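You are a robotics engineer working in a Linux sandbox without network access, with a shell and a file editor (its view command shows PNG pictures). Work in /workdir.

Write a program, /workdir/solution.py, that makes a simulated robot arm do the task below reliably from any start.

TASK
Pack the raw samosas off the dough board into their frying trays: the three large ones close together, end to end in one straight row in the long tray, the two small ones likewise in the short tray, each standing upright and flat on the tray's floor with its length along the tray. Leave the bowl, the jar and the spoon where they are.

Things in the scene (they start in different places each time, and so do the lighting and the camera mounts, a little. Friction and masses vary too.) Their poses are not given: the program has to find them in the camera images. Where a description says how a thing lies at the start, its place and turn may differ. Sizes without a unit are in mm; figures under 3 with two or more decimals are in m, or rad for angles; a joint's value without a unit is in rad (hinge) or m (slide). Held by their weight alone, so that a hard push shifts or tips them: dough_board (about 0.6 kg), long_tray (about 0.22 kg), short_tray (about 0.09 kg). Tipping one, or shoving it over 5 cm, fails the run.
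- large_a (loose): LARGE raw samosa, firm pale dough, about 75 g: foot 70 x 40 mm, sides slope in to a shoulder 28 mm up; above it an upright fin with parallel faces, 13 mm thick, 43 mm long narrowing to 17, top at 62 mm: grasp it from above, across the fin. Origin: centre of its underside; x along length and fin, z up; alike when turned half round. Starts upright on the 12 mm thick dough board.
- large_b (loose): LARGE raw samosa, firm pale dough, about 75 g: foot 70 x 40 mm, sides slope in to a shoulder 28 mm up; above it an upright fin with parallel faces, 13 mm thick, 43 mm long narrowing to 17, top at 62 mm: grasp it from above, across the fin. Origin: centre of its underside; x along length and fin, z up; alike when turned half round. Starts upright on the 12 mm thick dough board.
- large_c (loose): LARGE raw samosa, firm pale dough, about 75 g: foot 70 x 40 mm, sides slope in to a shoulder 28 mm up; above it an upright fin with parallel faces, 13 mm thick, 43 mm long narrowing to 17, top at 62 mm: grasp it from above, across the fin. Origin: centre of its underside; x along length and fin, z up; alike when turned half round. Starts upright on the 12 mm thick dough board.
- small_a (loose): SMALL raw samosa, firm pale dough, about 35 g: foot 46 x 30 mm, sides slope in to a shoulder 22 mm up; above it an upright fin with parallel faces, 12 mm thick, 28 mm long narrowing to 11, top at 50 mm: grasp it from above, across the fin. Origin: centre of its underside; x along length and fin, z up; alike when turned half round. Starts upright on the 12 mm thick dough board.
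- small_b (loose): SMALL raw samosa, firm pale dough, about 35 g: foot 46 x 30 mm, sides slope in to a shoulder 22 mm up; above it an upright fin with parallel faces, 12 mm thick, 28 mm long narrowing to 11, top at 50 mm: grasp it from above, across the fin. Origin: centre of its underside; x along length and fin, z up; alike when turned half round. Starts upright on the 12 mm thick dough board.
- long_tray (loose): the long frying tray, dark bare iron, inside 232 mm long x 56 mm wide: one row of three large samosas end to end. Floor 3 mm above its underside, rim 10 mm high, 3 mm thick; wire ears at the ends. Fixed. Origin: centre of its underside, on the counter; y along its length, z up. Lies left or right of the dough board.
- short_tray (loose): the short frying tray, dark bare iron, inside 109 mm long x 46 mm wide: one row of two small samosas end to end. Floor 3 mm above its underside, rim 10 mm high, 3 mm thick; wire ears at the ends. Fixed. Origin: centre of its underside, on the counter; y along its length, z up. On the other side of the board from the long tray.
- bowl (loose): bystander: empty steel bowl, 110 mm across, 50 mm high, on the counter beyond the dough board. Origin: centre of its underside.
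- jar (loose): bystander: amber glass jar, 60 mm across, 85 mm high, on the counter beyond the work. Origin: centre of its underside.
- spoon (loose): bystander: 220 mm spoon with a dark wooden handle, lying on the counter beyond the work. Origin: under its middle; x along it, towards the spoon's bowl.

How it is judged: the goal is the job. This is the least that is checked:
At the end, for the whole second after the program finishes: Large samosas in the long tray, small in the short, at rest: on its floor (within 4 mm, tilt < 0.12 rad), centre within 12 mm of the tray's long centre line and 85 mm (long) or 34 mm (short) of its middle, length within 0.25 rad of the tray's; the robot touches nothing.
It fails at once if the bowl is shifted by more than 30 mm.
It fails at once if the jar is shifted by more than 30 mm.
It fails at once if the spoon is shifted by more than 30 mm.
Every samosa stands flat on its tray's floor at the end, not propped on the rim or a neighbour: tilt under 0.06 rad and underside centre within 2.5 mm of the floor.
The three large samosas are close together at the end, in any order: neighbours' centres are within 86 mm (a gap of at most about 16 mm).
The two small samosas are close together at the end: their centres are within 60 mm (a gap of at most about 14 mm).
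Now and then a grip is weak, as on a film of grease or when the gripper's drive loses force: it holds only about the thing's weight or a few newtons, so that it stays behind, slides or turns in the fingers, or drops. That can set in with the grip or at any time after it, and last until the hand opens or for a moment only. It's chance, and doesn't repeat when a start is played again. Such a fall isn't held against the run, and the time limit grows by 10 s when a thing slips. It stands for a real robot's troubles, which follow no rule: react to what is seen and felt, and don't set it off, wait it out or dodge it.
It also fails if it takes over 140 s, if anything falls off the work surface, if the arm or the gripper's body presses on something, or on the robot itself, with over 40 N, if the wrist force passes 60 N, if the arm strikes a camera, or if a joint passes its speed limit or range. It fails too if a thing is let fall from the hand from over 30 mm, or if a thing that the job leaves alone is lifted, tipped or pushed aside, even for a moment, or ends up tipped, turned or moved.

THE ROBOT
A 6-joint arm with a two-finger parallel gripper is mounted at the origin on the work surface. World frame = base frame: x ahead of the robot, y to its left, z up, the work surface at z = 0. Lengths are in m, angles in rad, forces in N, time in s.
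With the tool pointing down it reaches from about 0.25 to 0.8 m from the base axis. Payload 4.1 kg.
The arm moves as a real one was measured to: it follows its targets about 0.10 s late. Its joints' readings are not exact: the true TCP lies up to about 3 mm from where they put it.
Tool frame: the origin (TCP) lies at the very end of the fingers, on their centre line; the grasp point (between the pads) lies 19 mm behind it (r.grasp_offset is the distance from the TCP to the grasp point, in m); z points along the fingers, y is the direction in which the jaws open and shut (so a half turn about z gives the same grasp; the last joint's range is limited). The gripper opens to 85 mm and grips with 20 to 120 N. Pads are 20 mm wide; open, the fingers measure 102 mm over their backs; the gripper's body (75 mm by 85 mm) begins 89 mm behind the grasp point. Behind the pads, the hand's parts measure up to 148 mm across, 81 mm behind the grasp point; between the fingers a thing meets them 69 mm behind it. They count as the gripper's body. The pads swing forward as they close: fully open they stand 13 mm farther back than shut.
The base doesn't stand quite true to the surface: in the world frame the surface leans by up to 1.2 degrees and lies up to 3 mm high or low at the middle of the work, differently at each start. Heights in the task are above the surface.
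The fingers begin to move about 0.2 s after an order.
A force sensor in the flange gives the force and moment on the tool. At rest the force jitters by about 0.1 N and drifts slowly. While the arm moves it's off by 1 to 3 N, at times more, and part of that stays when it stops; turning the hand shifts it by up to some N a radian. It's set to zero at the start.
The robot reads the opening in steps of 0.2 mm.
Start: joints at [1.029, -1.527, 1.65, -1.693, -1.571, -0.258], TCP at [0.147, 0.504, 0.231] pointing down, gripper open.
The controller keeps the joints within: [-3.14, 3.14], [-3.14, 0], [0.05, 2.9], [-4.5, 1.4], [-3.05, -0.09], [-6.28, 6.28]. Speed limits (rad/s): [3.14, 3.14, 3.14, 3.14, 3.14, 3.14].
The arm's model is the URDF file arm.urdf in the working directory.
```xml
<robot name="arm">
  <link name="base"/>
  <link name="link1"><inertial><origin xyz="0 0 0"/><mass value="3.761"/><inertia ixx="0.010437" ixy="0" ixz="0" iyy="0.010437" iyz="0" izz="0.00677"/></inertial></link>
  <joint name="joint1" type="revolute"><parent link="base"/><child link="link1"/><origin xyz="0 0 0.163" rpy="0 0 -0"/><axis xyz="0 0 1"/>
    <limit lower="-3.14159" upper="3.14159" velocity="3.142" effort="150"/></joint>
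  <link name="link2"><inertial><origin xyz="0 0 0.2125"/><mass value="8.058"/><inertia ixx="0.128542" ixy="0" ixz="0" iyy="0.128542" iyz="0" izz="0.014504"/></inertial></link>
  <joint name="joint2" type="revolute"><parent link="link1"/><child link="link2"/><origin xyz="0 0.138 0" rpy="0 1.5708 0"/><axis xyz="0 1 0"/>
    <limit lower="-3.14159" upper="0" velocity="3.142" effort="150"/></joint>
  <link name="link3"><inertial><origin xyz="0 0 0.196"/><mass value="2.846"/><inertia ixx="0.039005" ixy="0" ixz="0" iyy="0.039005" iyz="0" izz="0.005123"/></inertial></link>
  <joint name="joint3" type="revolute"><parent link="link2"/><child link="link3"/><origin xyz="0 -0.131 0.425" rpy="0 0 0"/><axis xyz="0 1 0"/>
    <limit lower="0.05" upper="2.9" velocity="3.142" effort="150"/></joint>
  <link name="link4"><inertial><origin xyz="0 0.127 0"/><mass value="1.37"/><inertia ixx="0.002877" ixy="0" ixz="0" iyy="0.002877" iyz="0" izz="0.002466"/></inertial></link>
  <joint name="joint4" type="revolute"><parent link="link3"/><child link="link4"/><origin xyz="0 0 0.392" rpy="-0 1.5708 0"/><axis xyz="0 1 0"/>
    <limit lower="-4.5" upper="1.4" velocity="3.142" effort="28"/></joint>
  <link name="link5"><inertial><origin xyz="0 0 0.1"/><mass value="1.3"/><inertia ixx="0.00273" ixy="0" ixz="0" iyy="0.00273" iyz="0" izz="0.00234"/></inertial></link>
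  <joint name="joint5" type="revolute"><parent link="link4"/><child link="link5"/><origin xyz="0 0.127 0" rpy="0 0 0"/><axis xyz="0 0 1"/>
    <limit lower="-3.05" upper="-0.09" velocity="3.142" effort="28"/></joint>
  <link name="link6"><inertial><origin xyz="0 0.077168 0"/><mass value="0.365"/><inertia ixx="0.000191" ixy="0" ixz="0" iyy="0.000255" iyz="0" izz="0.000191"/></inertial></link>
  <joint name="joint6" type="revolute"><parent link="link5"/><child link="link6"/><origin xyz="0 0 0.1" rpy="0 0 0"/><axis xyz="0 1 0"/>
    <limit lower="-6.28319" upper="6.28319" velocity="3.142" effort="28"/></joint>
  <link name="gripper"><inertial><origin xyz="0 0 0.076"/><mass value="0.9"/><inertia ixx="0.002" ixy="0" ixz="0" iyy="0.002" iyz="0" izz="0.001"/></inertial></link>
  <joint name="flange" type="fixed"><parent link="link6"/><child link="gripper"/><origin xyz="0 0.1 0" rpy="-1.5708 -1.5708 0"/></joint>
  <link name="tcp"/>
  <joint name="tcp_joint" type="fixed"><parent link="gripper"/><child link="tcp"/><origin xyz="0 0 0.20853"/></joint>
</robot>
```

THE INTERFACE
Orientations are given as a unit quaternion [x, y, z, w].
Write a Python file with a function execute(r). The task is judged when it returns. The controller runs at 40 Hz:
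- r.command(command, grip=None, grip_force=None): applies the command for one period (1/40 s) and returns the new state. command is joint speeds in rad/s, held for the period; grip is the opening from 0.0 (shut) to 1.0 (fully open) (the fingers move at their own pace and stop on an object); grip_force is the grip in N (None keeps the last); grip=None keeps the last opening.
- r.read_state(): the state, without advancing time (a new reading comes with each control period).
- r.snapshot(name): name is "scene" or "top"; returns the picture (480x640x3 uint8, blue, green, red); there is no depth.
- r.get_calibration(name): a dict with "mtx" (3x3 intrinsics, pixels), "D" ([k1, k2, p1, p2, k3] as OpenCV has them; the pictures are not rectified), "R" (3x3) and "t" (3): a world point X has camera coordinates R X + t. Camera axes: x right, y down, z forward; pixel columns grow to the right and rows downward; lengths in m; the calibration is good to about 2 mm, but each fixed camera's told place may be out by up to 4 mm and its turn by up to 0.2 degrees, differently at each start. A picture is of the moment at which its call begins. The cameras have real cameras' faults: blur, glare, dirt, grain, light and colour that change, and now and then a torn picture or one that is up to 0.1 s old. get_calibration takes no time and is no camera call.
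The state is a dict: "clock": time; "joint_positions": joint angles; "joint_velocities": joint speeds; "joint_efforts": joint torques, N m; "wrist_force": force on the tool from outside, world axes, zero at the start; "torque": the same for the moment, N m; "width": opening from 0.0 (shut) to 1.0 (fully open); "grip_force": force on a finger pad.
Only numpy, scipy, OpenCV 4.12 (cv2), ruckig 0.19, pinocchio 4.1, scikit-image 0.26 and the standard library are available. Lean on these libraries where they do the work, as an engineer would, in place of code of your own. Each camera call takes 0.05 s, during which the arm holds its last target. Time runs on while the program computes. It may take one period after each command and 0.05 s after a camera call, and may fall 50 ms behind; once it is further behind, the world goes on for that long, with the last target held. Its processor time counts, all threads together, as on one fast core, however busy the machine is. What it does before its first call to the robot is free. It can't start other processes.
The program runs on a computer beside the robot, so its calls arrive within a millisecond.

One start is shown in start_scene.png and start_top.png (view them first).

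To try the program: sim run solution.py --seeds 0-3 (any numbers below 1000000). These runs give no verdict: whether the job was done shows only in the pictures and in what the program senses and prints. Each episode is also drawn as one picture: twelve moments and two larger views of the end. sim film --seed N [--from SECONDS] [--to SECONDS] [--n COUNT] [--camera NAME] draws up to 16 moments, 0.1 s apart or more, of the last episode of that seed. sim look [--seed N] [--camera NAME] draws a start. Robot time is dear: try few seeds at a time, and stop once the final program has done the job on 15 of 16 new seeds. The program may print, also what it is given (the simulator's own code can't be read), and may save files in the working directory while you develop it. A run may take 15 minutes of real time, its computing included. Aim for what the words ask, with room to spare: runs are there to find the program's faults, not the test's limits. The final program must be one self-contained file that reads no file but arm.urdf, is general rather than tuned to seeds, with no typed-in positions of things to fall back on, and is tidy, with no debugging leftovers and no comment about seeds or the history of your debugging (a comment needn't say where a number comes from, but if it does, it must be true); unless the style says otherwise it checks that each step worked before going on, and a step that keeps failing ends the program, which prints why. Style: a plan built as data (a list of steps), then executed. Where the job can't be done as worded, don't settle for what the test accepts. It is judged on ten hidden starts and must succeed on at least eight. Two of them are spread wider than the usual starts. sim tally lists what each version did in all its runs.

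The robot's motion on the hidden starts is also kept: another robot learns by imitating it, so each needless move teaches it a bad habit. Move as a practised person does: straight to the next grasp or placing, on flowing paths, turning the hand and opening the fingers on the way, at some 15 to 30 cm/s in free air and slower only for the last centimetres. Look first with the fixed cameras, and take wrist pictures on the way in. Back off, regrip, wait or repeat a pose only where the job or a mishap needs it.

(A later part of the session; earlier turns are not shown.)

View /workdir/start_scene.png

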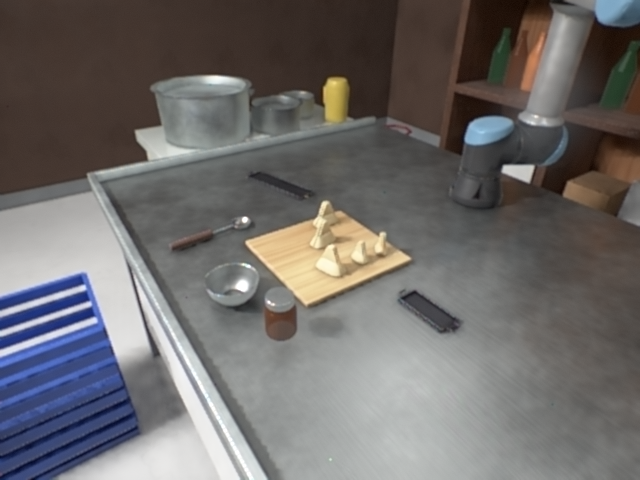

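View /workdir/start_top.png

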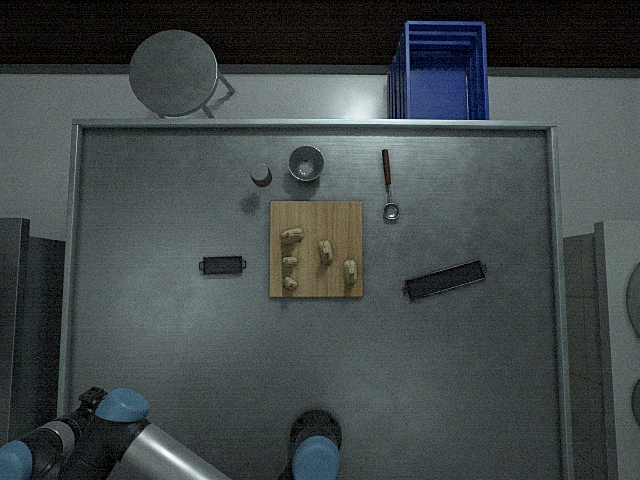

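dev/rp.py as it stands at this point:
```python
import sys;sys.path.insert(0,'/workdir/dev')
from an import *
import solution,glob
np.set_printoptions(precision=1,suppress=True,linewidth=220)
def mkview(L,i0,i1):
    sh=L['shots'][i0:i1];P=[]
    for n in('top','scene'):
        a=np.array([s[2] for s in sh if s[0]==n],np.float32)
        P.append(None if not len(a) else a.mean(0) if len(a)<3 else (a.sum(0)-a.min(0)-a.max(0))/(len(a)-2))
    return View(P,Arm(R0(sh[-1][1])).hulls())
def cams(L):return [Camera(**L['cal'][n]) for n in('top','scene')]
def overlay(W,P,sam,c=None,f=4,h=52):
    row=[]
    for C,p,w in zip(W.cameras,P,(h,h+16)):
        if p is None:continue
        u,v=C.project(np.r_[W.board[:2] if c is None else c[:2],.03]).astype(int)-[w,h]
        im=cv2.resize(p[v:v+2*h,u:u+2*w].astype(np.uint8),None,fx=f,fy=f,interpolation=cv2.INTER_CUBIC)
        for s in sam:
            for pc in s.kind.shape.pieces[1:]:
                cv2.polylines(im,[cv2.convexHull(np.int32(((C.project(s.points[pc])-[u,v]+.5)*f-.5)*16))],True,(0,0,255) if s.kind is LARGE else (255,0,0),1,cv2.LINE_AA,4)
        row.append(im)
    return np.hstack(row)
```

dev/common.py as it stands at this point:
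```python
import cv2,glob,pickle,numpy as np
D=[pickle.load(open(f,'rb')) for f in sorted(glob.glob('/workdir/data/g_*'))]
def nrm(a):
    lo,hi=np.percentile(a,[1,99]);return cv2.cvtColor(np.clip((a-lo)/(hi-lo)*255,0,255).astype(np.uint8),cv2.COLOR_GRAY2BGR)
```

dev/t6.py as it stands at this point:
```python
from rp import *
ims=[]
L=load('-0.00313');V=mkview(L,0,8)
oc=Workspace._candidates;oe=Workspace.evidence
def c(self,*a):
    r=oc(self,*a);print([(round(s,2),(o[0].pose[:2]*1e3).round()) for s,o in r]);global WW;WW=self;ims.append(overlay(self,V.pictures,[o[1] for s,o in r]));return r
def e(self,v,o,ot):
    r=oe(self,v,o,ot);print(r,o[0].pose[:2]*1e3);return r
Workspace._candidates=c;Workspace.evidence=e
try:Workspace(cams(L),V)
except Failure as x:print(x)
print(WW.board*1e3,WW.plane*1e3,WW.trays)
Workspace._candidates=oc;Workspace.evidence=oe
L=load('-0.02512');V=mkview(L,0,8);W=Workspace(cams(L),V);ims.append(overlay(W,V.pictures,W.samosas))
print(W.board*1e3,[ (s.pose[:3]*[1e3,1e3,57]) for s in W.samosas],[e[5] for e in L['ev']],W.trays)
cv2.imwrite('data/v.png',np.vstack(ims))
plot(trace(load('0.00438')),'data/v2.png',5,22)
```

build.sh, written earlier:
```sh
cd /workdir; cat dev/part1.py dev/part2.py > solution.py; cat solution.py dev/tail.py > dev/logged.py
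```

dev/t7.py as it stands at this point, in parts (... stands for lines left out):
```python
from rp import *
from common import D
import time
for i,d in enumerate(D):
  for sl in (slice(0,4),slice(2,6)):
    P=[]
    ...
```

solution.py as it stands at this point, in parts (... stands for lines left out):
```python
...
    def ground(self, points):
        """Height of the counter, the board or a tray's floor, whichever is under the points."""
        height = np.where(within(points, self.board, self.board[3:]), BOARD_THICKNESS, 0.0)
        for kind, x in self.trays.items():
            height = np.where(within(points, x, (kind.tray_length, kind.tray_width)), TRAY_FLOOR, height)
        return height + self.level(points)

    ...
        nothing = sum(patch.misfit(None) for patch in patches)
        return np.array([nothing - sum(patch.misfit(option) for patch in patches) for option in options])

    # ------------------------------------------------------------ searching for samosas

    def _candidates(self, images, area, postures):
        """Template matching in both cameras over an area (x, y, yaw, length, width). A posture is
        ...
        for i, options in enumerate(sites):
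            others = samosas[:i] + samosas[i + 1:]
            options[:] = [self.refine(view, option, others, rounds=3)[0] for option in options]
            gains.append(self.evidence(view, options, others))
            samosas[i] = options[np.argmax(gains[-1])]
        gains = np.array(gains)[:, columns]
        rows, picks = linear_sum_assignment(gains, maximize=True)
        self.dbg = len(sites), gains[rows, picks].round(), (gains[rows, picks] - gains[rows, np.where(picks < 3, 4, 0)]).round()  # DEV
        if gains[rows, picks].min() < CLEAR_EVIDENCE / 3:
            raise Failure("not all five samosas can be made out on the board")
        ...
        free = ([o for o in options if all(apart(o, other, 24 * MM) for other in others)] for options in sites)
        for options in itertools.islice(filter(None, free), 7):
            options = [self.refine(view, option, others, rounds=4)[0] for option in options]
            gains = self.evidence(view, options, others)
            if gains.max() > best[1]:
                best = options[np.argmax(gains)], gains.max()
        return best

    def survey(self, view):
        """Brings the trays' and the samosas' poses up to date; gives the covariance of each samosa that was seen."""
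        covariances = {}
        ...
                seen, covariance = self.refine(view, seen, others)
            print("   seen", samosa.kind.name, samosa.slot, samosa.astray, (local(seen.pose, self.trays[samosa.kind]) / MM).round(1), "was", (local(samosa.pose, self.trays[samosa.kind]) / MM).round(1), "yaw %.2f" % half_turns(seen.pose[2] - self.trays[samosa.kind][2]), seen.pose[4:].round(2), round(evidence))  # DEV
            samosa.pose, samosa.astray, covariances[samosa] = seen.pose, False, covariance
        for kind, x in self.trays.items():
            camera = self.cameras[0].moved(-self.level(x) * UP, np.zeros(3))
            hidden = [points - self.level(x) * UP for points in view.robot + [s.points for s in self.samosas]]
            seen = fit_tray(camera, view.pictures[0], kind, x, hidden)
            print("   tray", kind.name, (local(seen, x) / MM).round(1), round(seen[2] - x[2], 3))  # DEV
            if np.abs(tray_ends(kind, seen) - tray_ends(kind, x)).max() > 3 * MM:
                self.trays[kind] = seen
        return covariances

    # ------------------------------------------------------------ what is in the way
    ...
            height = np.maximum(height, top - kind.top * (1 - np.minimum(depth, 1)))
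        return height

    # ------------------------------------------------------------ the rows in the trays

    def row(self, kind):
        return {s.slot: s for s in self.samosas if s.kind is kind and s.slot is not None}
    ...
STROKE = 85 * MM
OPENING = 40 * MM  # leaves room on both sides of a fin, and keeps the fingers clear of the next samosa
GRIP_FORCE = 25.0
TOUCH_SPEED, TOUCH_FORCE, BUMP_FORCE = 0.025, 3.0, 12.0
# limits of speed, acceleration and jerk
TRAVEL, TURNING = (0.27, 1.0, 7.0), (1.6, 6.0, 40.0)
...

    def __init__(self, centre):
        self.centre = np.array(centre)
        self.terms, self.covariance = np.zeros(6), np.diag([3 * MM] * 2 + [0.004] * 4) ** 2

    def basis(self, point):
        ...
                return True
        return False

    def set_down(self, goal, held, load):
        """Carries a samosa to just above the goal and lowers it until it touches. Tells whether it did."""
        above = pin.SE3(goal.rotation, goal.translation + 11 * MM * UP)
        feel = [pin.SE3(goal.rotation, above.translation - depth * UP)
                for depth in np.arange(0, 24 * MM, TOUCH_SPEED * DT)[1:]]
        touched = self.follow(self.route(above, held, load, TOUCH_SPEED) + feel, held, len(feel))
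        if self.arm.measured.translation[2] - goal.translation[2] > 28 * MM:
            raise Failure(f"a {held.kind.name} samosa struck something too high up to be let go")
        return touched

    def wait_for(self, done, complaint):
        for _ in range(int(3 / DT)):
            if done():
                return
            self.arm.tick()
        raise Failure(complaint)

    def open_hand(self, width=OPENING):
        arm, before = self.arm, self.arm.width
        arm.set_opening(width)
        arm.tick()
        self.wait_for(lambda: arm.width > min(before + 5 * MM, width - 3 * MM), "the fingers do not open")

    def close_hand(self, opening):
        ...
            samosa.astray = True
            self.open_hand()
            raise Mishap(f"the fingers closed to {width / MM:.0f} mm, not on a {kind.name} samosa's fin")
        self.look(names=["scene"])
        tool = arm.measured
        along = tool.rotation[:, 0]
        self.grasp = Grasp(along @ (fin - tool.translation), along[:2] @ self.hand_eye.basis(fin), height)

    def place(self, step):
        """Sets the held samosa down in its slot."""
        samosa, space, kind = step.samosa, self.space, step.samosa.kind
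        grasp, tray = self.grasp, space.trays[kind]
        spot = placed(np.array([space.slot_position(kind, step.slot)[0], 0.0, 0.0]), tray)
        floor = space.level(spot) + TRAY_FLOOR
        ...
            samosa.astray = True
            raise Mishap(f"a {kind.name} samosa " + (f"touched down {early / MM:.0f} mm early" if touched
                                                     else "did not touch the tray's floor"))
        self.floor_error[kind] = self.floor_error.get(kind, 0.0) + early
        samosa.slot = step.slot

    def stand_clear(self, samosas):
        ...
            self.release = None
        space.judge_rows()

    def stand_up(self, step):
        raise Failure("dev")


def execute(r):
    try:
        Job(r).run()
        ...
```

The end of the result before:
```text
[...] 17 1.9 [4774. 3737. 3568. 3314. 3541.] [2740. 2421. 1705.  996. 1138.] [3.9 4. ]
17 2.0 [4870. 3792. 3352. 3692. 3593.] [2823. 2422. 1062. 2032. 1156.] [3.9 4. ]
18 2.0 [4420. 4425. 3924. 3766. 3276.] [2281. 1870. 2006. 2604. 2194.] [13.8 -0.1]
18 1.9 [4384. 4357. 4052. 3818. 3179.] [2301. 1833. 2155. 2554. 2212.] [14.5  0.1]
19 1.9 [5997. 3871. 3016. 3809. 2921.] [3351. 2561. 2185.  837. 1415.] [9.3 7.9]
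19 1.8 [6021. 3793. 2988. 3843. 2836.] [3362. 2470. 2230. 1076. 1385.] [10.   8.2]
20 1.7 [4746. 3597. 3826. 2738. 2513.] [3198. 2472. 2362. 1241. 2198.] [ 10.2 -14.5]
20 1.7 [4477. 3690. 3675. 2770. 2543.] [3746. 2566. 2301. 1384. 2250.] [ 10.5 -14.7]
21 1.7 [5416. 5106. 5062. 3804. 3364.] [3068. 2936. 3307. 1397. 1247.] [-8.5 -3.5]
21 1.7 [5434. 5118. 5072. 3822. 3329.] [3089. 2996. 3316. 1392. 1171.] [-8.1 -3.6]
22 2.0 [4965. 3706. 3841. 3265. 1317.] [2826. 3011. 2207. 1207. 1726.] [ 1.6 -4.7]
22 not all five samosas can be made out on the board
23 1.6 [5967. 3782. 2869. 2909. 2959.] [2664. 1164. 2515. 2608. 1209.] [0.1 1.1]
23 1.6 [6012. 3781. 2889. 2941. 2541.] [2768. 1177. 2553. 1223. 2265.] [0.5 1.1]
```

```bash
cd /workdir; cat > dev/t6.py <<'E'
from rp import *
from common import D
ims=[]
oe=Workspace.evidence
for sl in (slice(0,4),slice(2,6)):
    d=D[22];P=[];S=[]
    for n in('top','scene'):
        a=np.array(d[n][sl],np.float32);P.append((a.sum(0)-a.min(0)-a.max(0))/2)
    def e(self,v,o,ot):
        global W;W=self
        r=oe(self,v,o,ot);print(r,o[1].pose[:3]*[1e3,1e3,57],oe(self,v.only(0),o,ot),oe(self,v.only(1),o,ot));S.append(o[np.argmax(r)]);return r
    Workspace.evidence=e
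    try:Workspace(cams(d),View(P))
    except Failure as x:print(x)
    ims.append(np.hstack([overlay(W,P,S[-5:],h=60),overlay(W,P,[],h=60)]))
cv2.imwrite('data/v.png',np.vstack(ims))
E
python dev/t6.py
```

View /workdir/data/v.png

```text
[3558.7 1845.6] [593.2 105.8  -3.8] [1123.4  600.3] [2435.3 1245.3]
[2718.8 1895.6] [526.7  -7.2  31.8] [1234.4  899.9] [1484.4  995.7]
[3672.  1387.3] [645.5  10.  126. ] [588.7 423.2] [3083.3  964.1]
[2355.4 5089. ] [450.9  58.8 129.5] [655.3 733.6] [1700.1 4355.4]
[-331.7 1193.3] [598.6 -59.9  19.5] [598.4 901.8] [-930.   291.5]
[-854.2  175.2] [617.4 -47.6   0.2] [384.  526.6] [-1238.2  -351.3]
[-898.    92.8] [587.2 -71.5  12.9] [672.7 518.7] [-1570.7  -425.9]
[-4959.5 -2709.2] [ 599.8 -122.5    2.9] [-1135.4   531.7] [-3824.1 -3241. ]
[-3175.1 -2126.8] [ 675.7 -126.6   10.5] [-929.8 -112.6] [-2245.2 -2014.3]
[-4472.2 -2821.1] [ 640.9 -122.7   -0. ] [-1180.6   444.8] [-3291.6 -3265.9]
[ -726.2 -1342.7] [488.  -71.1  46.9] [599.8  91.9] [-1326.1 -1434.6]
[-600.3 -945.7] [536.3  46.4  23.2] [593.1 190.6] [-1193.3 -1136.3]
[-3363.8 -2043. ] [ 545.4 -122.7    0.5] [-486.7  322.2] [-2877.2 -2365.3]
[-578.5 -422.4] [523.9  64.1  25.2] [512.  568.9] [-1090.5  -991.3]
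[-3548.4 -2137.2] [453.1 103.5 -10.5] [-101.6  -72.6] [-3446.7 -2064.7]
[-4165.2 -3046.4] [ 414.8 -124.   162.7] [-1652.2  -746.4] [-2513.  -2299.9]
[-2130.3  -614.1] [675.7 127.1 -11.1] [-1316.   -320.3] [-814.3 -293.8]
[-1369.4  -985.1] [464.7 119.3   3.9] [311.  354.5] [-1680.4 -1339.6]
[-3131.1 -2503.2] [ 596.9 -110.6  167.4] [233.5 225.9] [-3364.6 -2729.1]
[-1866.7 -1852.7] [553.1 -91.6   8.3] [393.7 457.5] [-2260.3 -2310.2]
[-2801.   -486.6] [463.1 119.6   1.9] [350.  351.4] [-3151.  -838.]
[-3583.7 -3256.1] [493.  -92.5  -3.2] [159.8 130. ] [-3743.5 -3386.1]
[-1008.5 -1699.2] [472.3 105.4   2.9] [297.  255.6] [-1305.5 -1954.8]
[-5159.9 -2232.8] [675.1 113.8  94. ] [-1339.5   381. ] [-3820.5 -2613.9]
[2150.9 4957.7] [450.7  58.9 129.5] [619.7 812.9] [1531.2 4144.9]
[3705.7  694.8] [645.9   9.7 121.4] [682.7 435.1] [3023.   259.7]
[3841.  1633.9] [592.7 105.2  -6.7] [1583.6  850.6] [2257.3  783.3]
[3264.5 2057.1] [526.3  -6.4  35.7] [1517.1 1096.9] [1747.4  960.2]
[-408.9 1316.6] [598.3 -60.    9.9] [524.8 990.4] [-933.7  326.3]
[3476.8 1818.4] [596.7 105.2  -3.2] [1057.7  567.4] [2419.1 1251. ]
[2802.  1830.5] [527.2  -9.6  33.4] [1145.9  831.7] [1656.2  998.8]
[3657.6 1347.2] [645.4   9.9 126.6] [591.1 408.5] [3066.5  938.7]
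[2309.5 5059.4] [450.9  58.6 129.7] [659.5 739.2] [1650.1 4320.2]
[-674.    17.1] [592.  -72.5  -7.7] [736.1 610.3] [-1410.2  -593.1]
[-1135.1  -352.4] [592.  -72.5  -7.7] [666.9 461.3] [-1802.   -813.7]
[-1016.      5.9] [616.3 -46.8  18.3] [238.8 543.8] [-1254.8  -537.9]
[ -994.7 -1303.2] [605.8 -17.9 166.2] [101.6 112.8] [-1096.2 -1416. ]
[-3497.6 -2561.1] [ 671.1 -125.     3.4] [-842.4   59.3] [-2655.2 -2620.4]
[-4877.5 -2680.4] [ 596.5 -123.1  178.3] [-1149.    492.4] [-3728.5 -3172.8]
[-3350.4 -2040.9] [ 545.5 -122.8   -1.2] [-487.6  339.3] [-2862.7 -2380.2]
[-1210.9  -989.3] [536.3  47.1  22.2] [280.9  65.2] [-1491.8 -1054.4]
[-3354.7 -1799.8] [500.4 -73.2 161. ] [242.6 208.2] [-3597.2 -2007.9]
[-3354.7 -1799.8] [500.4 -73.2 161. ] [242.6 208.2] [-3597.2 -2007.9]
[-2127.7 -2710.5] [500.4 -73.2 161. ] [ -15.  -275.8] [-2112.7 -2434.7]
[-507.5 -544.2] [515.1  60.1   4.4] [490.6 393.7] [-998.1 -937.9]
[-1184.  -1277.5] [515.1  43.3 -12.1] [-383.2 -347.7] [-800.7 -929.8]
[-1421.8 -1335.8] [471.2 104.7   1.7] [322.  134.7] [-1743.8 -1470.5]
[-3487.8 -2108.4] [452.7 103.4 -13.2] [-38.5  21.1] [-3449.3 -2129.5]
[-1973.6  -589.4] [675.5 127.2 -10.9] [-1318.2  -367.6] [-655.4 -221.8]
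[-4303.8 -3180.1] [ 414.6 -124.   160.7] [-1740.5  -782.4] [-2563.3 -2397.7]
[-2120.7 -2297.5] [ 521.1 -101.6  170.7] [373.8 227. ] [-2494.5 -2524.5]
[-1581.1 -1556. ] [493.1 121.7   4.6] [240.3 304.2] [-1821.5 -1860.1]
[-2885.    -93.5] [457.  119.9  -1.1] [-157.4  468. ] [-2727.6  -561.5]
[2093.9 5046.5] [450.6  58.6 128.7] [631.1 823.3] [1462.9 4223.2]
[3410.6  926.5] [645.9   9.4 121.1] [665.9 448.9] [2744.7  477.7]
[3801.  1536.6] [595.8 104.9  -5.9] [1512.4  738. ] [2288.5  798.6]
[3294.2 1935.6] [526.9  -8.   36.5] [1487.7  999.9] [1806.5  935.7]
[-741.8   40.9] [592.5 -72.  -12.6] [734.7 636.9] [-1476.4  -596. ]
not all five samosas can be made out on the board
```

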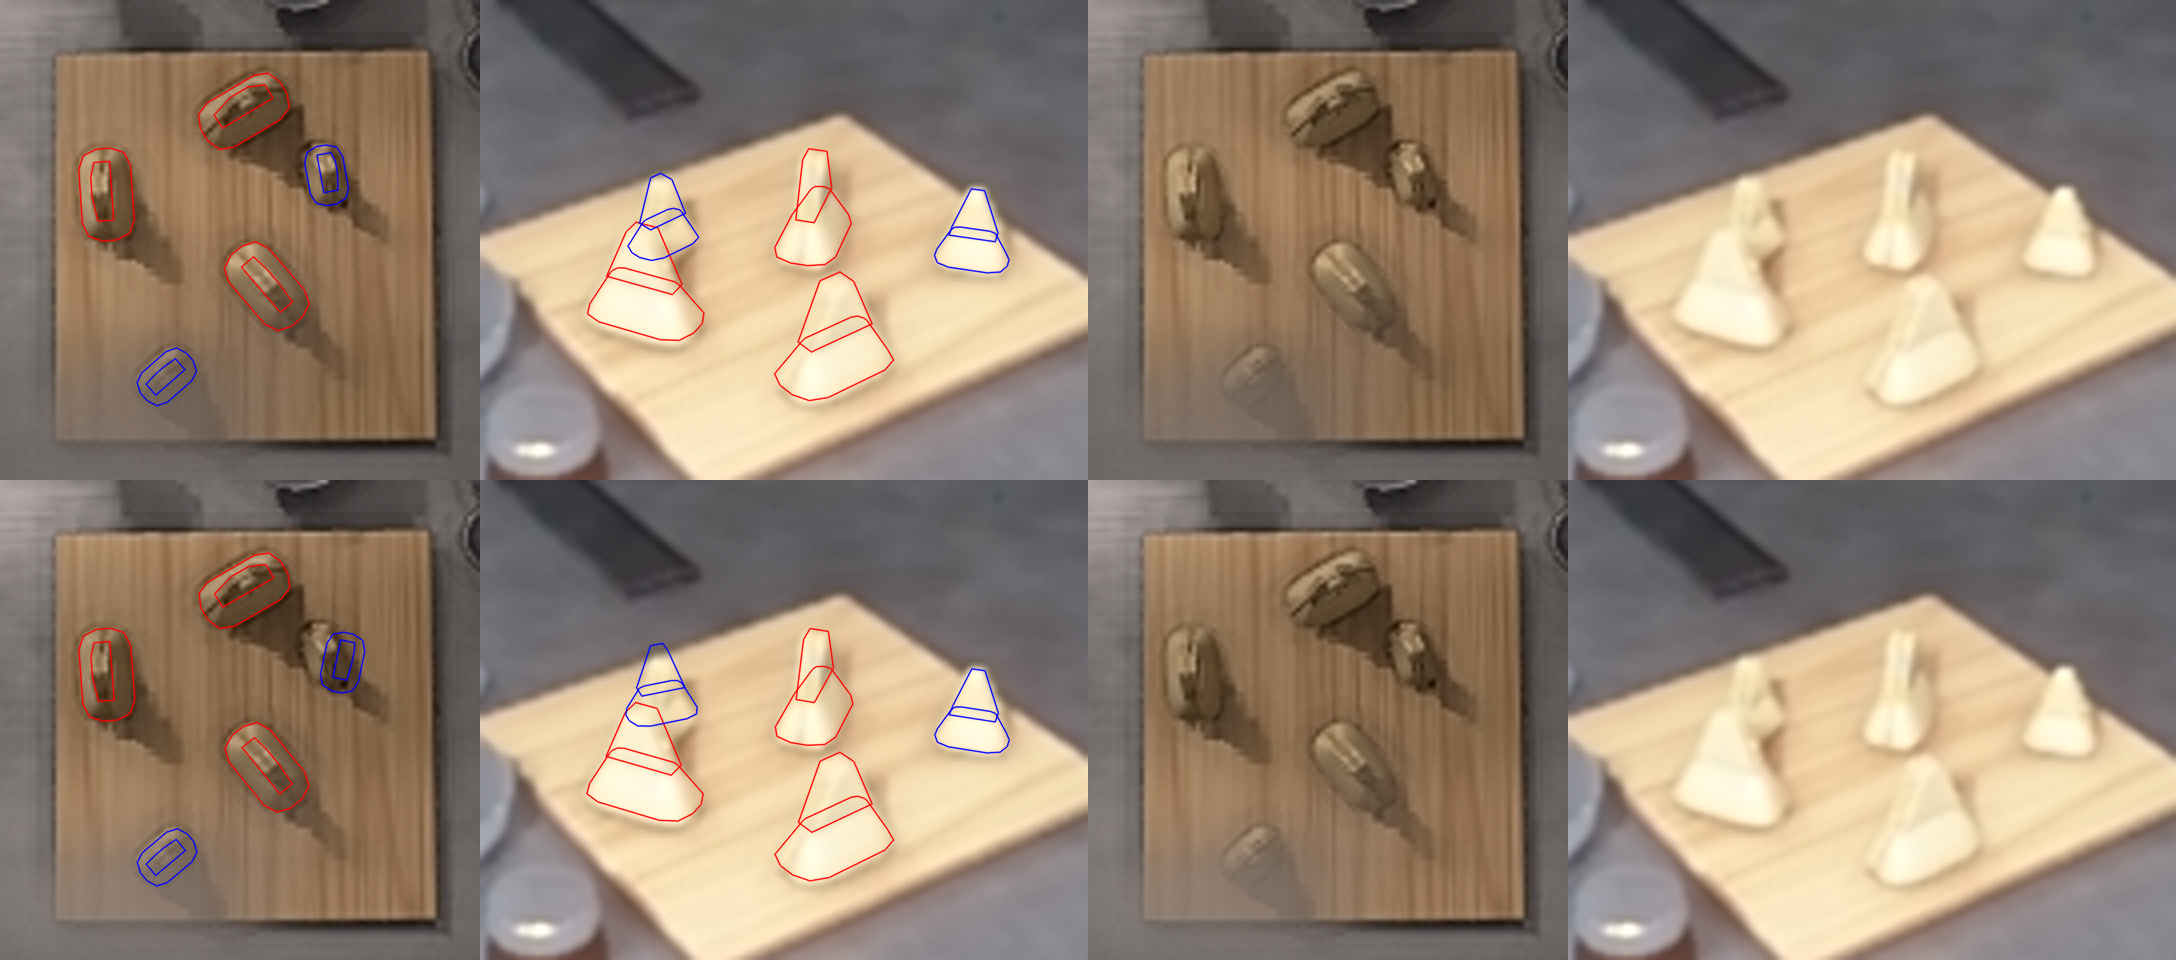

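```bash
cd /workdir; python - <<'E'
s=open('dev/part1.py').read()
s=s.replace('''    # ------------------------------------------------------------ searching for samosas
''','''    def polish(self, view, samosa, others):
        """Fits a doubtful samosa afresh from several starts around it, and keeps the best."""
        for _ in range(2):
            nudges = [[*(9 * MM * heading(k * np.pi / 3)), 0.4 * (-1) ** k, 0, 0, 0] for k in range(6)]
            starts = [samosa] + [Samosa(samosa.kind, samosa.pose + nudge) for nudge in nudges]
            options = [self.refine(view, start, others, rounds=4)[0] for start in starts]
            samosa, before = options[np.argmax(self.evidence(view, options, others))], samosa
            if not apart(samosa, before, 3 * MM):
                break
        return samosa

    def sideways_shift(self, view, samosa, across):
        """How far a samosa has slid along `across` since the first pictures, with the variance. Both
        pictures are fitted on the same pixels, so that the model's faults cancel. None if it cannot be told."""
        first, originals = self.start
        if all(apart(samosa, original, 2 * MM) for original in originals):
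            return None
        yaw = samosa.pose[2] + half_turns(np.arctan2(across[1], across[0]) + np.pi / 2 - samosa.pose[2])

        def model(x):
            return Samosa(samosa.kind, np.r_[samosa.pose[:2] + x[0] * across, yaw + x[1], samosa.pose[3:]])

        fits = []
        for pictures in (view.pictures, first.only(1).pictures):
            patches = self._patches(View(pictures, view.robot), [samosa], self.others(samosa), model)
            if not patches:
                return None
            fits.append(fit(patches, [0.0, 0.0], POSE_STEPS[1:3], 5))
        return fits[0][0][0] - fits[1][0][0], fits[0][1][0, 0]

    # ------------------------------------------------------------ searching for samosas
''')
s=s.replace('''            gains.append(self.evidence(view, options, others))
            samosas[i]''','''            gains.append(self.evidence(view, options, others))
            if gains[-1].max() < 1.5 * CLEAR_EVIDENCE:
                options[:] = [self.polish(view, option, others) for option in options]
                gains[-1] = self.evidence(view, options[::-1], others)[::-1]
            samosas[i]''').replace("self.evidence(view, options[::-1], others)[::-1]","self.evidence(view, options, others)")
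a=s.index("    def survey(");b=s.index("        for kind, x in self.trays.items():\n            camera")
s=s[:a]+'''    def _find_again(self, view, samosa, guess, others):
        """A samosa that is not plainly where it was: upright, on its side or propped up, near or far."""
        evidence = self.evidence(view, [guess], others)[0]
        for reach in (0.09, 0.2):
            found, gain = self.search(view, samosa.kind, samosa.middle, others, reach)
            if found is not None:
                if not apart(found, guess):
                    evidence, gain = self.evidence(view, [guess, found], others)
                if gain > evidence:
                    guess, evidence = found, gain
            if evidence > CLEAR_EVIDENCE or not samosa.astray:
                break
        guess = self.polish(view, guess, others)
        tipped = guess
        for _ in range(2):
            tipped = self.refine(view, tipped, others, free=6, rounds=8)[0]
        evidence, gain = self.evidence(view, [guess, tipped], others)
        print("   again", guess.pose.round(3), tipped.pose.round(3), round(evidence), round(gain))  # DEV
        if max(evidence, gain) < CLEAR_EVIDENCE / 3:
            raise Failure(f"a {samosa.kind.name} samosa cannot be found")
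        return tipped if gain > 1.25 * evidence else guess

    def survey(self, view):
        """Brings the trays' and the samosas' poses up to date; gives the covariance of each samosa that was seen."""
        covariances = {}
        for samosa in sorted(self.samosas, key=lambda s: s.astray):
            others = [s for s in self.others(samosa) if not s.astray]
            before = self.resting(samosa.kind, samosa.middle, samosa.pose[2]) if samosa.astray else samosa
            seen, covariance = self.refine(view, before, others)
            if not samosa.astray and covariance[0, 0] > (5 * MM) ** 2:
                continue  # hidden from both cameras
            moved = apart(seen, samosa, 6 * MM) or abs(seen.pose[2] - samosa.pose[2]) > 0.2
            evidence = self.evidence(view, [seen], others)[0]
            if samosa.astray or moved or evidence < 0.7 * CLEAR_EVIDENCE:
                seen, covariance = self.refine(view, self._find_again(view, samosa, seen, others), others)
                if apart(seen, samosa, 6 * MM):
                    samosa.slot = None
            print("   seen", samosa.kind.name, samosa.slot, samosa.astray, (local(seen.pose, self.trays[samosa.kind]) / MM).round(1), "was", (local(samosa.pose, self.trays[samosa.kind]) / MM).round(1), "yaw %.2f" % half_turns(seen.pose[2] - self.trays[samosa.kind][2]), seen.pose[4:].round(2), round(evidence))  # DEV
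            samosa.pose, samosa.astray, covariances[samosa] = seen.pose, False, covariance
'''+s[b:]
s=s.replace('''            print("   tray", kind.name, (local(seen, x) / MM).round(1), round(seen[2] - x[2], 3))  # DEV
''','').replace('''                self.trays[kind] = seen
''','''                print("   tray moved", kind.name, (local(seen, x) / MM).round(1), round(seen[2] - x[2], 3))  # DEV
                self.trays[kind] = seen
''')
s=s.replace('''    # ------------------------------------------------------------ the rows in the trays
''','''    def clearance(self, points, samosas):
        """The least height of the points above the samosas and the things beyond the board."""
        skyline = self.skyline(points, samosas)
        tall = skyline > self.level(points) + BOARD_THICKNESS + MM
        return (points[:, 2] - skyline)[tall].min(initial=1.0)

    def free_spots(self, samosa):
        """Level places near a samosa, with room to stand it up, the nearest first."""
        offsets = np.array(list(itertools.product(np.arange(-5, 6) * 0.04, repeat=2)))
        spots = []
        for xy in samosa.middle[:2] + offsets[np.argsort(np.linalg.norm(offsets, axis=1))]:
            around = np.vstack([outline(size, size, 0.0, size / 3) for size in (0.05, 0.12)]) + [*xy, 0.0]
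            level = np.ptp(self.ground(around) - self.level(around)) < MM
            empty = all(np.linalg.norm(s.middle[:2] - xy) > 0.09 for s in self.others(samosa))
            empty &= not any(within(xy, x, (k.tray_length + 0.16, k.tray_width + 0.12)) for k, x in self.trays.items())
            if level and empty and 0.35 < xy[0] and self.clearance(around, []) > 0:
                spots.append(np.r_[xy, self.ground(xy)])
        return spots

    # ------------------------------------------------------------ the rows in the trays
''')
open('dev/part1.py','w').write(s)

s=open('dev/part2.py').read()
s=s.replace("0.025, 3.0, 12.0","0.025, 4.0, 12.0").replace("[0.004] * 4","[0.005] * 4")
s=s.replace('''        self.look(names=["scene"])
        tool = arm.measured
        along = tool.rotation[:, 0]
''','''        tool = arm.measured
        along, across = tool.rotation[:, 0], tool.rotation[:2, 1]
        slid = self.space.sideways_shift(self.look(names=["scene"]), samosa, across)
        if slid:
            shift, variance = slid
            self.hand_eye.update(across[None] @ self.hand_eye.basis(fin), shift + across @ (fin - tool.translation)[:2],
                                 variance + (1.3 * MM) ** 2)
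''')
a=s.index("    def set_down");b=s.index("    def wait_for")
s=s[:a]+'''    def set_down(self, goal, held, load):
        """Carries a samosa to just above the goal and lowers it until it touches. Tells whether it did."""
        above = pin.SE3(goal.rotation, goal.translation + 11 * MM * UP)
        feel = [pin.SE3(goal.rotation, above.translation - depth * UP)
                for depth in np.arange(0, 24 * MM, TOUCH_SPEED * DT)[1:]]
        for _ in range(3):
            touched = self.follow(self.route(above, held, load, TOUCH_SPEED) + feel, held, len(feel))
            short = self.arm.measured.translation - goal.translation
            if short[2] < 28 * MM and np.linalg.norm(short[:2]) < 10 * MM:
                return touched
            print(f"A {held.kind.name} samosa met something on its way; lifting it higher.")
            now = self.arm.commanded
            self.follow([pin.SE3(now.rotation, now.translation + z * UP) for z in profile(20 * MM, CLIMB)], held)
        raise Failure(f"a {held.kind.name} samosa keeps striking something too high up to be let go")

'''+s[b:]
s=s.replace('''        arm, before = self.arm, self.arm.width
        arm.set_opening(width)
        arm.tick()
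        self.wait_for(lambda: arm.width > min(before + 5 * MM, width - 3 * MM), "the fingers do not open")''','''        """Opens the fingers, and waits only until they have let go."""
        arm, before = self.arm, self.arm.width
        arm.set_opening(width)
        arm.tick()
        self.wait_for(lambda: arm.width > min(before + 5 * MM, width - 3 * MM), "the fingers do not open")''')
s=s.replace('''        self.floor_error[kind] = self.floor_error.get(kind, 0.0) + early
''','''        if abs(early) < 3 * MM or kind not in self.floor_error:
            self.floor_error[kind] = self.floor_error.get(kind, 0.0) + early
''')
a=s.index("    def stand_up");b=s.index("def execute")
s=s[:a]+'''    def room_for(self, path, samosa, opening):
        """How well the hand and the wrist clear other things at the end of a path; -inf if it cannot be followed."""
        joints = self.arm.joints_for(path)
        if joints is None:
            return -np.inf
        hand = hand_surface(opening) @ path[-1].rotation.T + path[-1].translation
        wrist = np.vstack(self.arm.hulls(joints[-1])[-3:])
        room = self.space.clearance(np.vstack([hand, wrist]), self.space.others(samosa))
        return min(room, (wrist[:, 2] - self.space.level(wrist)).min() - 30 * MM)

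    def take_fallen(self, samosa, opening):
        """Grasps a fallen samosa by the ends of its foot, the hand leaning over its fin. Gives the lean."""
        arm, kind = self.arm, samosa.kind
        axis = samosa.rotation[:, 2]
        hem = samosa.position + 3 * MM * axis
        arm.set_opening(opening)
        options = []
        for lean in np.radians([45, 35, 25]):
            rotation = turn(np.arctan2(axis[1], axis[0])) @ pin.exp3(np.array([0, lean, 0])) @ DOWN
            headroom = hem[2] - self.space.ground(hem) - 4 * MM - 11 * MM * np.sin(lean)
            depth = min(8 * MM, headroom / np.cos(lean)) + setback(kind.length)
            path = self.route(self.hand_pose(hem - self.hand_eye.offset(hem) + depth * rotation[:, 2], rotation))
            options.append((min(self.room_for(path, samosa, opening), 0.0), lean, path))
        room, lean, path = max(options, key=lambda option: option[:2])
        if room == -np.inf:
            raise Failure(f"a fallen {kind.name} samosa is out of reach")
        samosa.astray = True
        if self.follow(path, shut=True):
            self.open_hand(opening)
            raise Mishap(f"the hand struck something on the way to a fallen {kind.name} samosa")
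        self.close_hand(opening)
        if arm.width < 0.75 * kind.length:
            self.open_hand(opening)
            raise Mishap(f"the fingers missed a fallen {kind.name} samosa")
        return lean

    def stand_up(self, step):
        """Takes a fallen samosa, swings the hand over to lean the other way, and sets it on its foot."""
        samosa, arm, space, kind = step.samosa, self.arm, self.space, step.samosa.kind
        opening = min(kind.length + 24 * MM, STROKE)
        lean = self.take_fallen(samosa, opening)
        tool, hinge = arm.commanded, np.cross(samosa.rotation[:, 2], UP)
        load = (samosa.points - tool.translation - self.hand_eye.offset(samosa.pose)) @ tool.rotation
        swing = pin.exp3(hinge / np.linalg.norm(hinge) * min(samosa.tilt, lean + np.radians(50)))
        for spot, spin in itertools.product(space.free_spots(samosa)[:12], np.radians([0, 45, -45, 90, -90, 135, -135])):
            rotation = turn(spin) @ swing @ tool.rotation
            lowest = (np.vstack([load, hand_surface(arm.width)]) @ rotation[2]).min()
            goal = pin.SE3(rotation, spot - lowest * UP)
            if self.room_for(self.route(goal, samosa, [load]), samosa, opening) > 5 * MM:
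                break
        else:
            self.open_hand(opening)
            raise Failure(f"there is no room to stand a fallen {kind.name} samosa up")
        self.set_down(goal, samosa, [load])
        self.open_hand(opening)
        samosa.pose = space.resting(kind, spot, samosa.pose[2] + spin).pose
        for _ in range(8):  # it rocks onto its foot
            arm.tick()


'''+s[b:]
open('dev/part2.py','w').write(s)
E
cat > dev/tip.py <<'E'


_place = Job.place
def place(self, step):
    """Test only: lays one large and one small samosa on its side."""
    done = self.__dict__.setdefault('tipped', set())
    s = step.samosa
    if s.kind in done: return _place(self, step)
    done.add(s.kind)
    rng = np.random.default_rng(int(abs(s.pose[0]) * 1e6))
    spots = self.space.free_spots(s)
    tool = self.arm.commanded
    load = (s.points - tool.translation) @ tool.rotation
    for _ in range(100):
        spot = spots[rng.integers(len(spots))]
        R = turn(rng.uniform(-1.5, 1.5)) @ tool.rotation @ pin.exp3(np.array([rng.choice([-1, 1]) * 1.0, 0, 0]))
        goal = pin.SE3(R, spot - ((np.vstack([load, hand_surface(0.06)]) @ R[2]).min() - .003) * UP)
        if self.room_for(self.route(goal, s, [load]), s, OPENING) > .005: break
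    self.follow(self.route(goal, s, [load]), s)
    self.open_hand(0.07)
    for _ in range(20): self.arm.tick()
    now = self.arm.commanded
    self.follow([pin.SE3(now.rotation, now.translation - z * now.rotation[:, 2]) for z in profile(.05, CLIMB)])
    s.pose[:2], s.astray = spot[:2], True
    raise Mishap('TEST tipped')
Job.place = place
E
echo 'cat solution.py dev/tip.py dev/tail.py > dev/logged_tip.py' >> dev/build.sh; sh dev/build.sh; sed -i 's/enumerate(D):/list(enumerate(D))[int(sys.argv[1]):]:/' dev/t7.py; python dev/t7.py 22;  sim run dev/logged_tip.py --seeds 10-12
```

```text
22 2.3 [4958. 3706. 3841. 3265. 1355.] [2807. 3011. 2207. 1207. 1786.] [ 1.7 -4.7]
22 2.7 [5046. 3411. 3801. 3294.  979.] [2953. 2484. 2264. 1359. 1481.] [ 1.9 -4.5]
23 1.5 [5959. 3782. 2869. 2897. 2964.] [2663. 1164. 2515. 2584. 1212.] [0.1 1.1]
23 1.6 [6014. 3781. 2880. 2941. 2541.] [2772. 1177. 2543. 1223. 2265.] [0.3 1.1]
seed 10: ran (58.3 s, 8.0 s of it while the program computed)
  peaks (forces smoothed over 0.04 s; joint_speed as a share of its limit): {'wrist_N': 19.84, 'joint_speed': 0.72}
  printed:
      place large t=9.1 pos [ -77.1 -105.3] e [0.1 0.2] floor 9000.0
    At 9.1 s TEST tipped.
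       seen large None False [-307.    15.2] was [-305.2   14.3] yaw -1.46 [0. 0.] 3819
       seen small None False [-231.9   42.5] was [-231.8   42.6] yaw -0.25 [0. 0.] 3234
       seen large None False [-334.5 -165.4] was [-334.2 -165.7] yaw 1.07 [0. 0.] 4824
       seen small None False [-347.2   62.7] was [-343.7   60.1] yaw -0.76 [0. 0.] 1353
       again [0.536 0.258 0.642 0.002 0.    0.   ] [ 0.536  0.259  0.639  0.003  0.018 -0.007] 6238 6428
       seen large None True [-53.4 -92.9] was [ -77.1 -105.3] yaw -1.02 [0. 0.] 1533
      place large t=14.8 pos [-49.5 -90.1] e [0.1 0.2] floor 9000.0
    At 14.8 s a large samosa slipped out of the fingers.
       seen large None False [-305.1   14.3] was [-307.    15.2] yaw 1.55 [0. 0.] 5359
       seen small None False [-231.9   42.5] was [-231.9   42.5] yaw -0.25 [0. 0.] 3212
       seen large None False [-334.4 -165.4] was [-334.5 -165.4] yaw 1.07 [0. 0.] 4727
       seen small None False [-344.2   60.1] was [-347.2   62.7] yaw -0.80 [0. 0.] 2309
       again [0.534 0.261 0.661 0.002 0.    0.   ] [ 0.534  0.261  0.653  0.002  0.016 -0.004] 6217 6288
       seen large None True [-51.2 -91.3] was [-49.5 -90.1] yaw -1.01 [0. 0.] 5957
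      place large t=21.6 pos [74.9 -0.5] e [0.1 0.2] floor 0.6
      place large t=25.4 pos [-332.5 -164.2] e [-0.5 -0. ] floor 0.6
    At 25.4 s a large samosa slipped out of the fingers.
       seen large None False [-305.    14.6] was [-305.1   14.3] yaw -1.57 [0. 0.] 4685
       seen small None False [-232.    42.4] was [-231.9   42.5] yaw -0.24 [0. 0.] 3213
       seen large 2 False [75.4  0.5] was [75.4  0.6] yaw -0.00 [0. 0.] 6903
       seen small None False [-343.8   59.9] was [-344.2   60.1] yaw -0.82 [0. 0.] 2753
       again [ 0.635 -0.014  2.724  0.011  0.     0.   ] [ 6.340e-01 -1.400e-02  2.711e+00  1.100e-02  1.000e-03 -2.500e-02] 4759 4814
       seen large None True [-335.1 -164. ] was [-332.5 -164.2] yaw 1.05 [0. 0.] 4679
      place large t=33.0 pos [ 0.6 -0.5] e [-0.6 -0.8] floor 1.3
      place large t=38.2 pos [-75.4  -0.2] e [-1.8  0.2] floor 0.3
      place small t=43.7 pos [-272.2  -37.6] e [-1.8  0.2] floor 9000.0
    At 43.7 s TEST tipped.
       seen large 0 False [-75.5  -0.1] was [-75.4  -0.1] yaw -0.00 [0. 0.] 6381
       seen large 1 False [-1.7  0. ] was [-1.3 -0.2] yaw -0.00 [0. 0.] 6226
       seen large 2 False [75.4  0.6] was [75.4  0.5] yaw -0.01 [0. 0.] 6382
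       seen small None False [-347.4   61.6] was [-343.8   59.9] yaw -0.79 [0. 0.] 2445
       again [ 0.451 -0.036  1.081  0.027  1.768  0.   ] [ 0.45  -0.037  1.086  0.037  2.008 -0.12 ] 1558 1764
       seen small None True [-279.2  -54.5] was [-272.2  -37.6] yaw -0.50 [1.77 0.  ] 235
      place small t=51.7 pos [25.7  0.4] e [-1.8  0.2] floor 0.2
    Stopped: the arm cannot reach [ 0.386 -0.044  0.13 ].
    end 56.9 log -0.03468
seed 11: ran (54.49 s, 4.84 s of it while the program computed)
  peaks (forces smoothed over 0.04 s; joint_speed as a share of its limit): {'wrist_N': 13.58, 'joint_speed': 0.75}
  printed:
      place large t=9.4 pos [-652.   -81.8] e [-2.8 -0.9] floor 9000.0
    At 9.4 s TEST tipped.
       seen large None False [-249.3 -208.9] was [-249.3 -208.9] yaw -1.34 [0. 0.] 4420
       seen small None False [-331.2 -125.2] was [-331.3 -125.3] yaw -0.02 [0. 0.] 2854
       seen large None False [-282.   -95.6] was [-282.1  -95.7] yaw -0.62 [0. 0.] 3728
       seen small None False [-389.8   29.5] was [-390.    29.8] yaw 0.24 [0. 0.] 3192
       again [ 0.426 -0.253  0.148  0.     0.     0.   ] [ 0.427 -0.253  0.154  0.003 -0.025 -0.017] 4754 4938
       seen large None True [-626.6  -72.6] was [-652.   -81.8] yaw -1.26 [0. 0.] 1318
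      place large t=18.3 pos [75.  -0.3] e [-2.9 -0.6] floor 0.0
      place large t=26.3 pos [-0.8 -0.2] e [-2.9 -0.8] floor -0.1
      place large t=31.6 pos [-75.5  -0.3] e [-2.8 -0.9] floor -0.8
      place small t=37.5 pos [-412.2  -87.2] e [-3.  -0.9] floor 9000.0
    At 37.5 s TEST tipped.
       seen large 1 False [-2.1  0.3] was [-2.2  0.2] yaw -0.01 [0. 0.] 7557
       seen large 0 False [-75.7   0.4] was [-75.7   0.4] yaw -0.01 [0. 0.] 6077
       seen large 2 False [72.8  0.1] was [73.1  0.1] yaw -0.00 [0. 0.] 8706
       seen small None False [-389.8   29.6] was [-389.8   29.5] yaw 0.22 [0. 0.] 3770
       again [0.486 0.016 2.691 0.011 0.    0.   ] [ 0.487  0.016  2.724  0.012 -0.008  0.018] 2773 2782
       seen small None True [-384.5 -100.7] was [-412.2  -87.2] yaw 1.14 [0. 0.] 240
      place small t=45.5 pos [25.6  0.3] e [-3.1 -1. ] floor 0.2
      place small t=51.5 pos [-24.6   0.2] e [-3.3 -1.2] floor 0.7
       seen large 1 False [-2.1  0.3] was [-2.1  0.3] yaw -0.00 [0. 0.] 7506
       seen large 0 False [-75.7   0.4] was [-75.7   0.4] yaw -0.00 [0. 0.] 7128
       seen small 0 False [-24.3  -0.7] was [-24.6   0.2] yaw 0.04 [0. 0.] 2178
       seen large 2 False [72.7  0.1] was [72.8  0.1] yaw -0.00 [0. 0.] 8732
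       seen small 1 False [26.6 -0.7] was [26.3 -0.4] yaw -0.02 [0. 0.] 2280
    All five samosas stand in their trays.
    end 53.1 log 0.00814
seed 12: ran (56.25 s, 6.55 s of it while the program computed)
  peaks (forces smoothed over 0.04 s; joint_speed as a share of its limit): {'wrist_N': 33.0, 'joint_speed': 0.62}
  printed:
      place large t=9.1 pos [-608.9   84. ] e [1.9 0.5] floor 9000.0
    At 9.1 s TEST tipped.
       seen small None False [-287.1 -117.2] was [-287.  -117.3] yaw -0.02 [0. 0.] 3331
       seen small None False [-313.9   96.6] was [-313.9   96.6] yaw 1.13 [0. 0.] 2131
       seen large None False [-376.4  -20.7] was [-376.2  -20.8] yaw 1.14 [0. 0.] 3475
       seen large None False [-522.5  -96.8] was [-522.4  -96.9] yaw -1.17 [0. 0.] 2640
       again [ 0.453 -0.178  0.355  0.001  0.     0.   ] [ 0.453 -0.179  0.355  0.002 -0.041  0.036] 4136 4289
       seen large None True [-581.3   87.6] was [-608.9   84. ] yaw -1.43 [0. 0.] 1596
      place large t=17.8 pos [74.8 -0.2] e [1.5 3.2] floor 0.4
      place large t=24.5 pos [-2.9 -0.7] e [0.7 2.9] floor 0.4
    At 24.5 s a large samosa touched down 15 mm early.
       seen small None False [-287.2 -117. ] was [-287.1 -117.2] yaw -0.00 [0. 0.] 3722
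       seen large None False [-581.3   87.6] was [-581.3   87.6] yaw -1.43 [0. 0.] 4113
       seen small None False [-314.    96.4] was [-313.9   96.6] yaw 1.13 [0. 0.] 2793
       seen large 2 False [70.   0.6] was [70.   0.7] yaw 0.00 [0. 0.] 7791
       again [ 0.411  0.407  1.794 -0.002  0.     0.   ] [ 0.411  0.407  1.795 -0.002 -0.    -0.004] 8799 8844
       seen large None True [-1.2  0.3] was [-2.9 -0.7] yaw 0.01 [0. 0.] 8606
      place large t=34.4 pos [-75.2  -0.3] e [0.  2.9] floor 0.2
      place small t=40.2 pos [-323.8  -73.8] e [0.1 2.8] floor 9000.0
    At 40.2 s TEST tipped.
       seen large 0 False [-75.7   0.6] was [-75.7   0.7] yaw -0.01 [0. 0.] 6866
       seen small None False [-313.9   96.2] was [-314.    96.4] yaw 1.12 [0. 0.] 2989
       seen large 2 False [70.1  0.5] was [70.   0.6] yaw 0.04 [0. 0.] 9359
       seen large 1 False [-1.1  0.2] was [-1.2  0.3] yaw 0.01 [0. 0.] 8287
       again [0.491 0.007 2.3   0.012 0.    0.   ] [0.489 0.004 2.339 0.009 0.082 0.02 ] 2533 2754
       seen small None True [-337.7  -55.8] was [-323.8  -73.8] yaw 0.64 [0. 0.] 914
      place small t=47.8 pos [25.5  0.1] e [0.1 2.8] floor 0.4
      place small t=53.3 pos [-24.    0.2] e [-0.4  2.3] floor -0.3
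       seen small 1 False [27.2 -1.5] was [27.5 -1.6] yaw -0.00 [0. 0.] 2250
       seen large 0 False [-75.8   0.6] was [-75.7   0.6] yaw -0.01 [0. 0.] 6672
       seen small 0 False [-22.2  -0.5] was [-24.    0.2] yaw 0.03 [0. 0.] 2302
       seen large 2 False [70.1  0.5] was [70.1  0.5] yaw 0.04 [0. 0.] 9452
       seen large 1 False [-1.1  0.1] was [-1.1  0.2] yaw 0.01 [0. 0.] 8287
    All five samosas stand in their trays.
    end 54.9 log -0.01772
seed 10 drawn, picture: /workdir/pics/film_37_10.png
seed 11 drawn, picture: /workdir/pics/film_37_11.png
seed 12 drawn, picture: /workdir/pics/film_37_12.png
3 run
```

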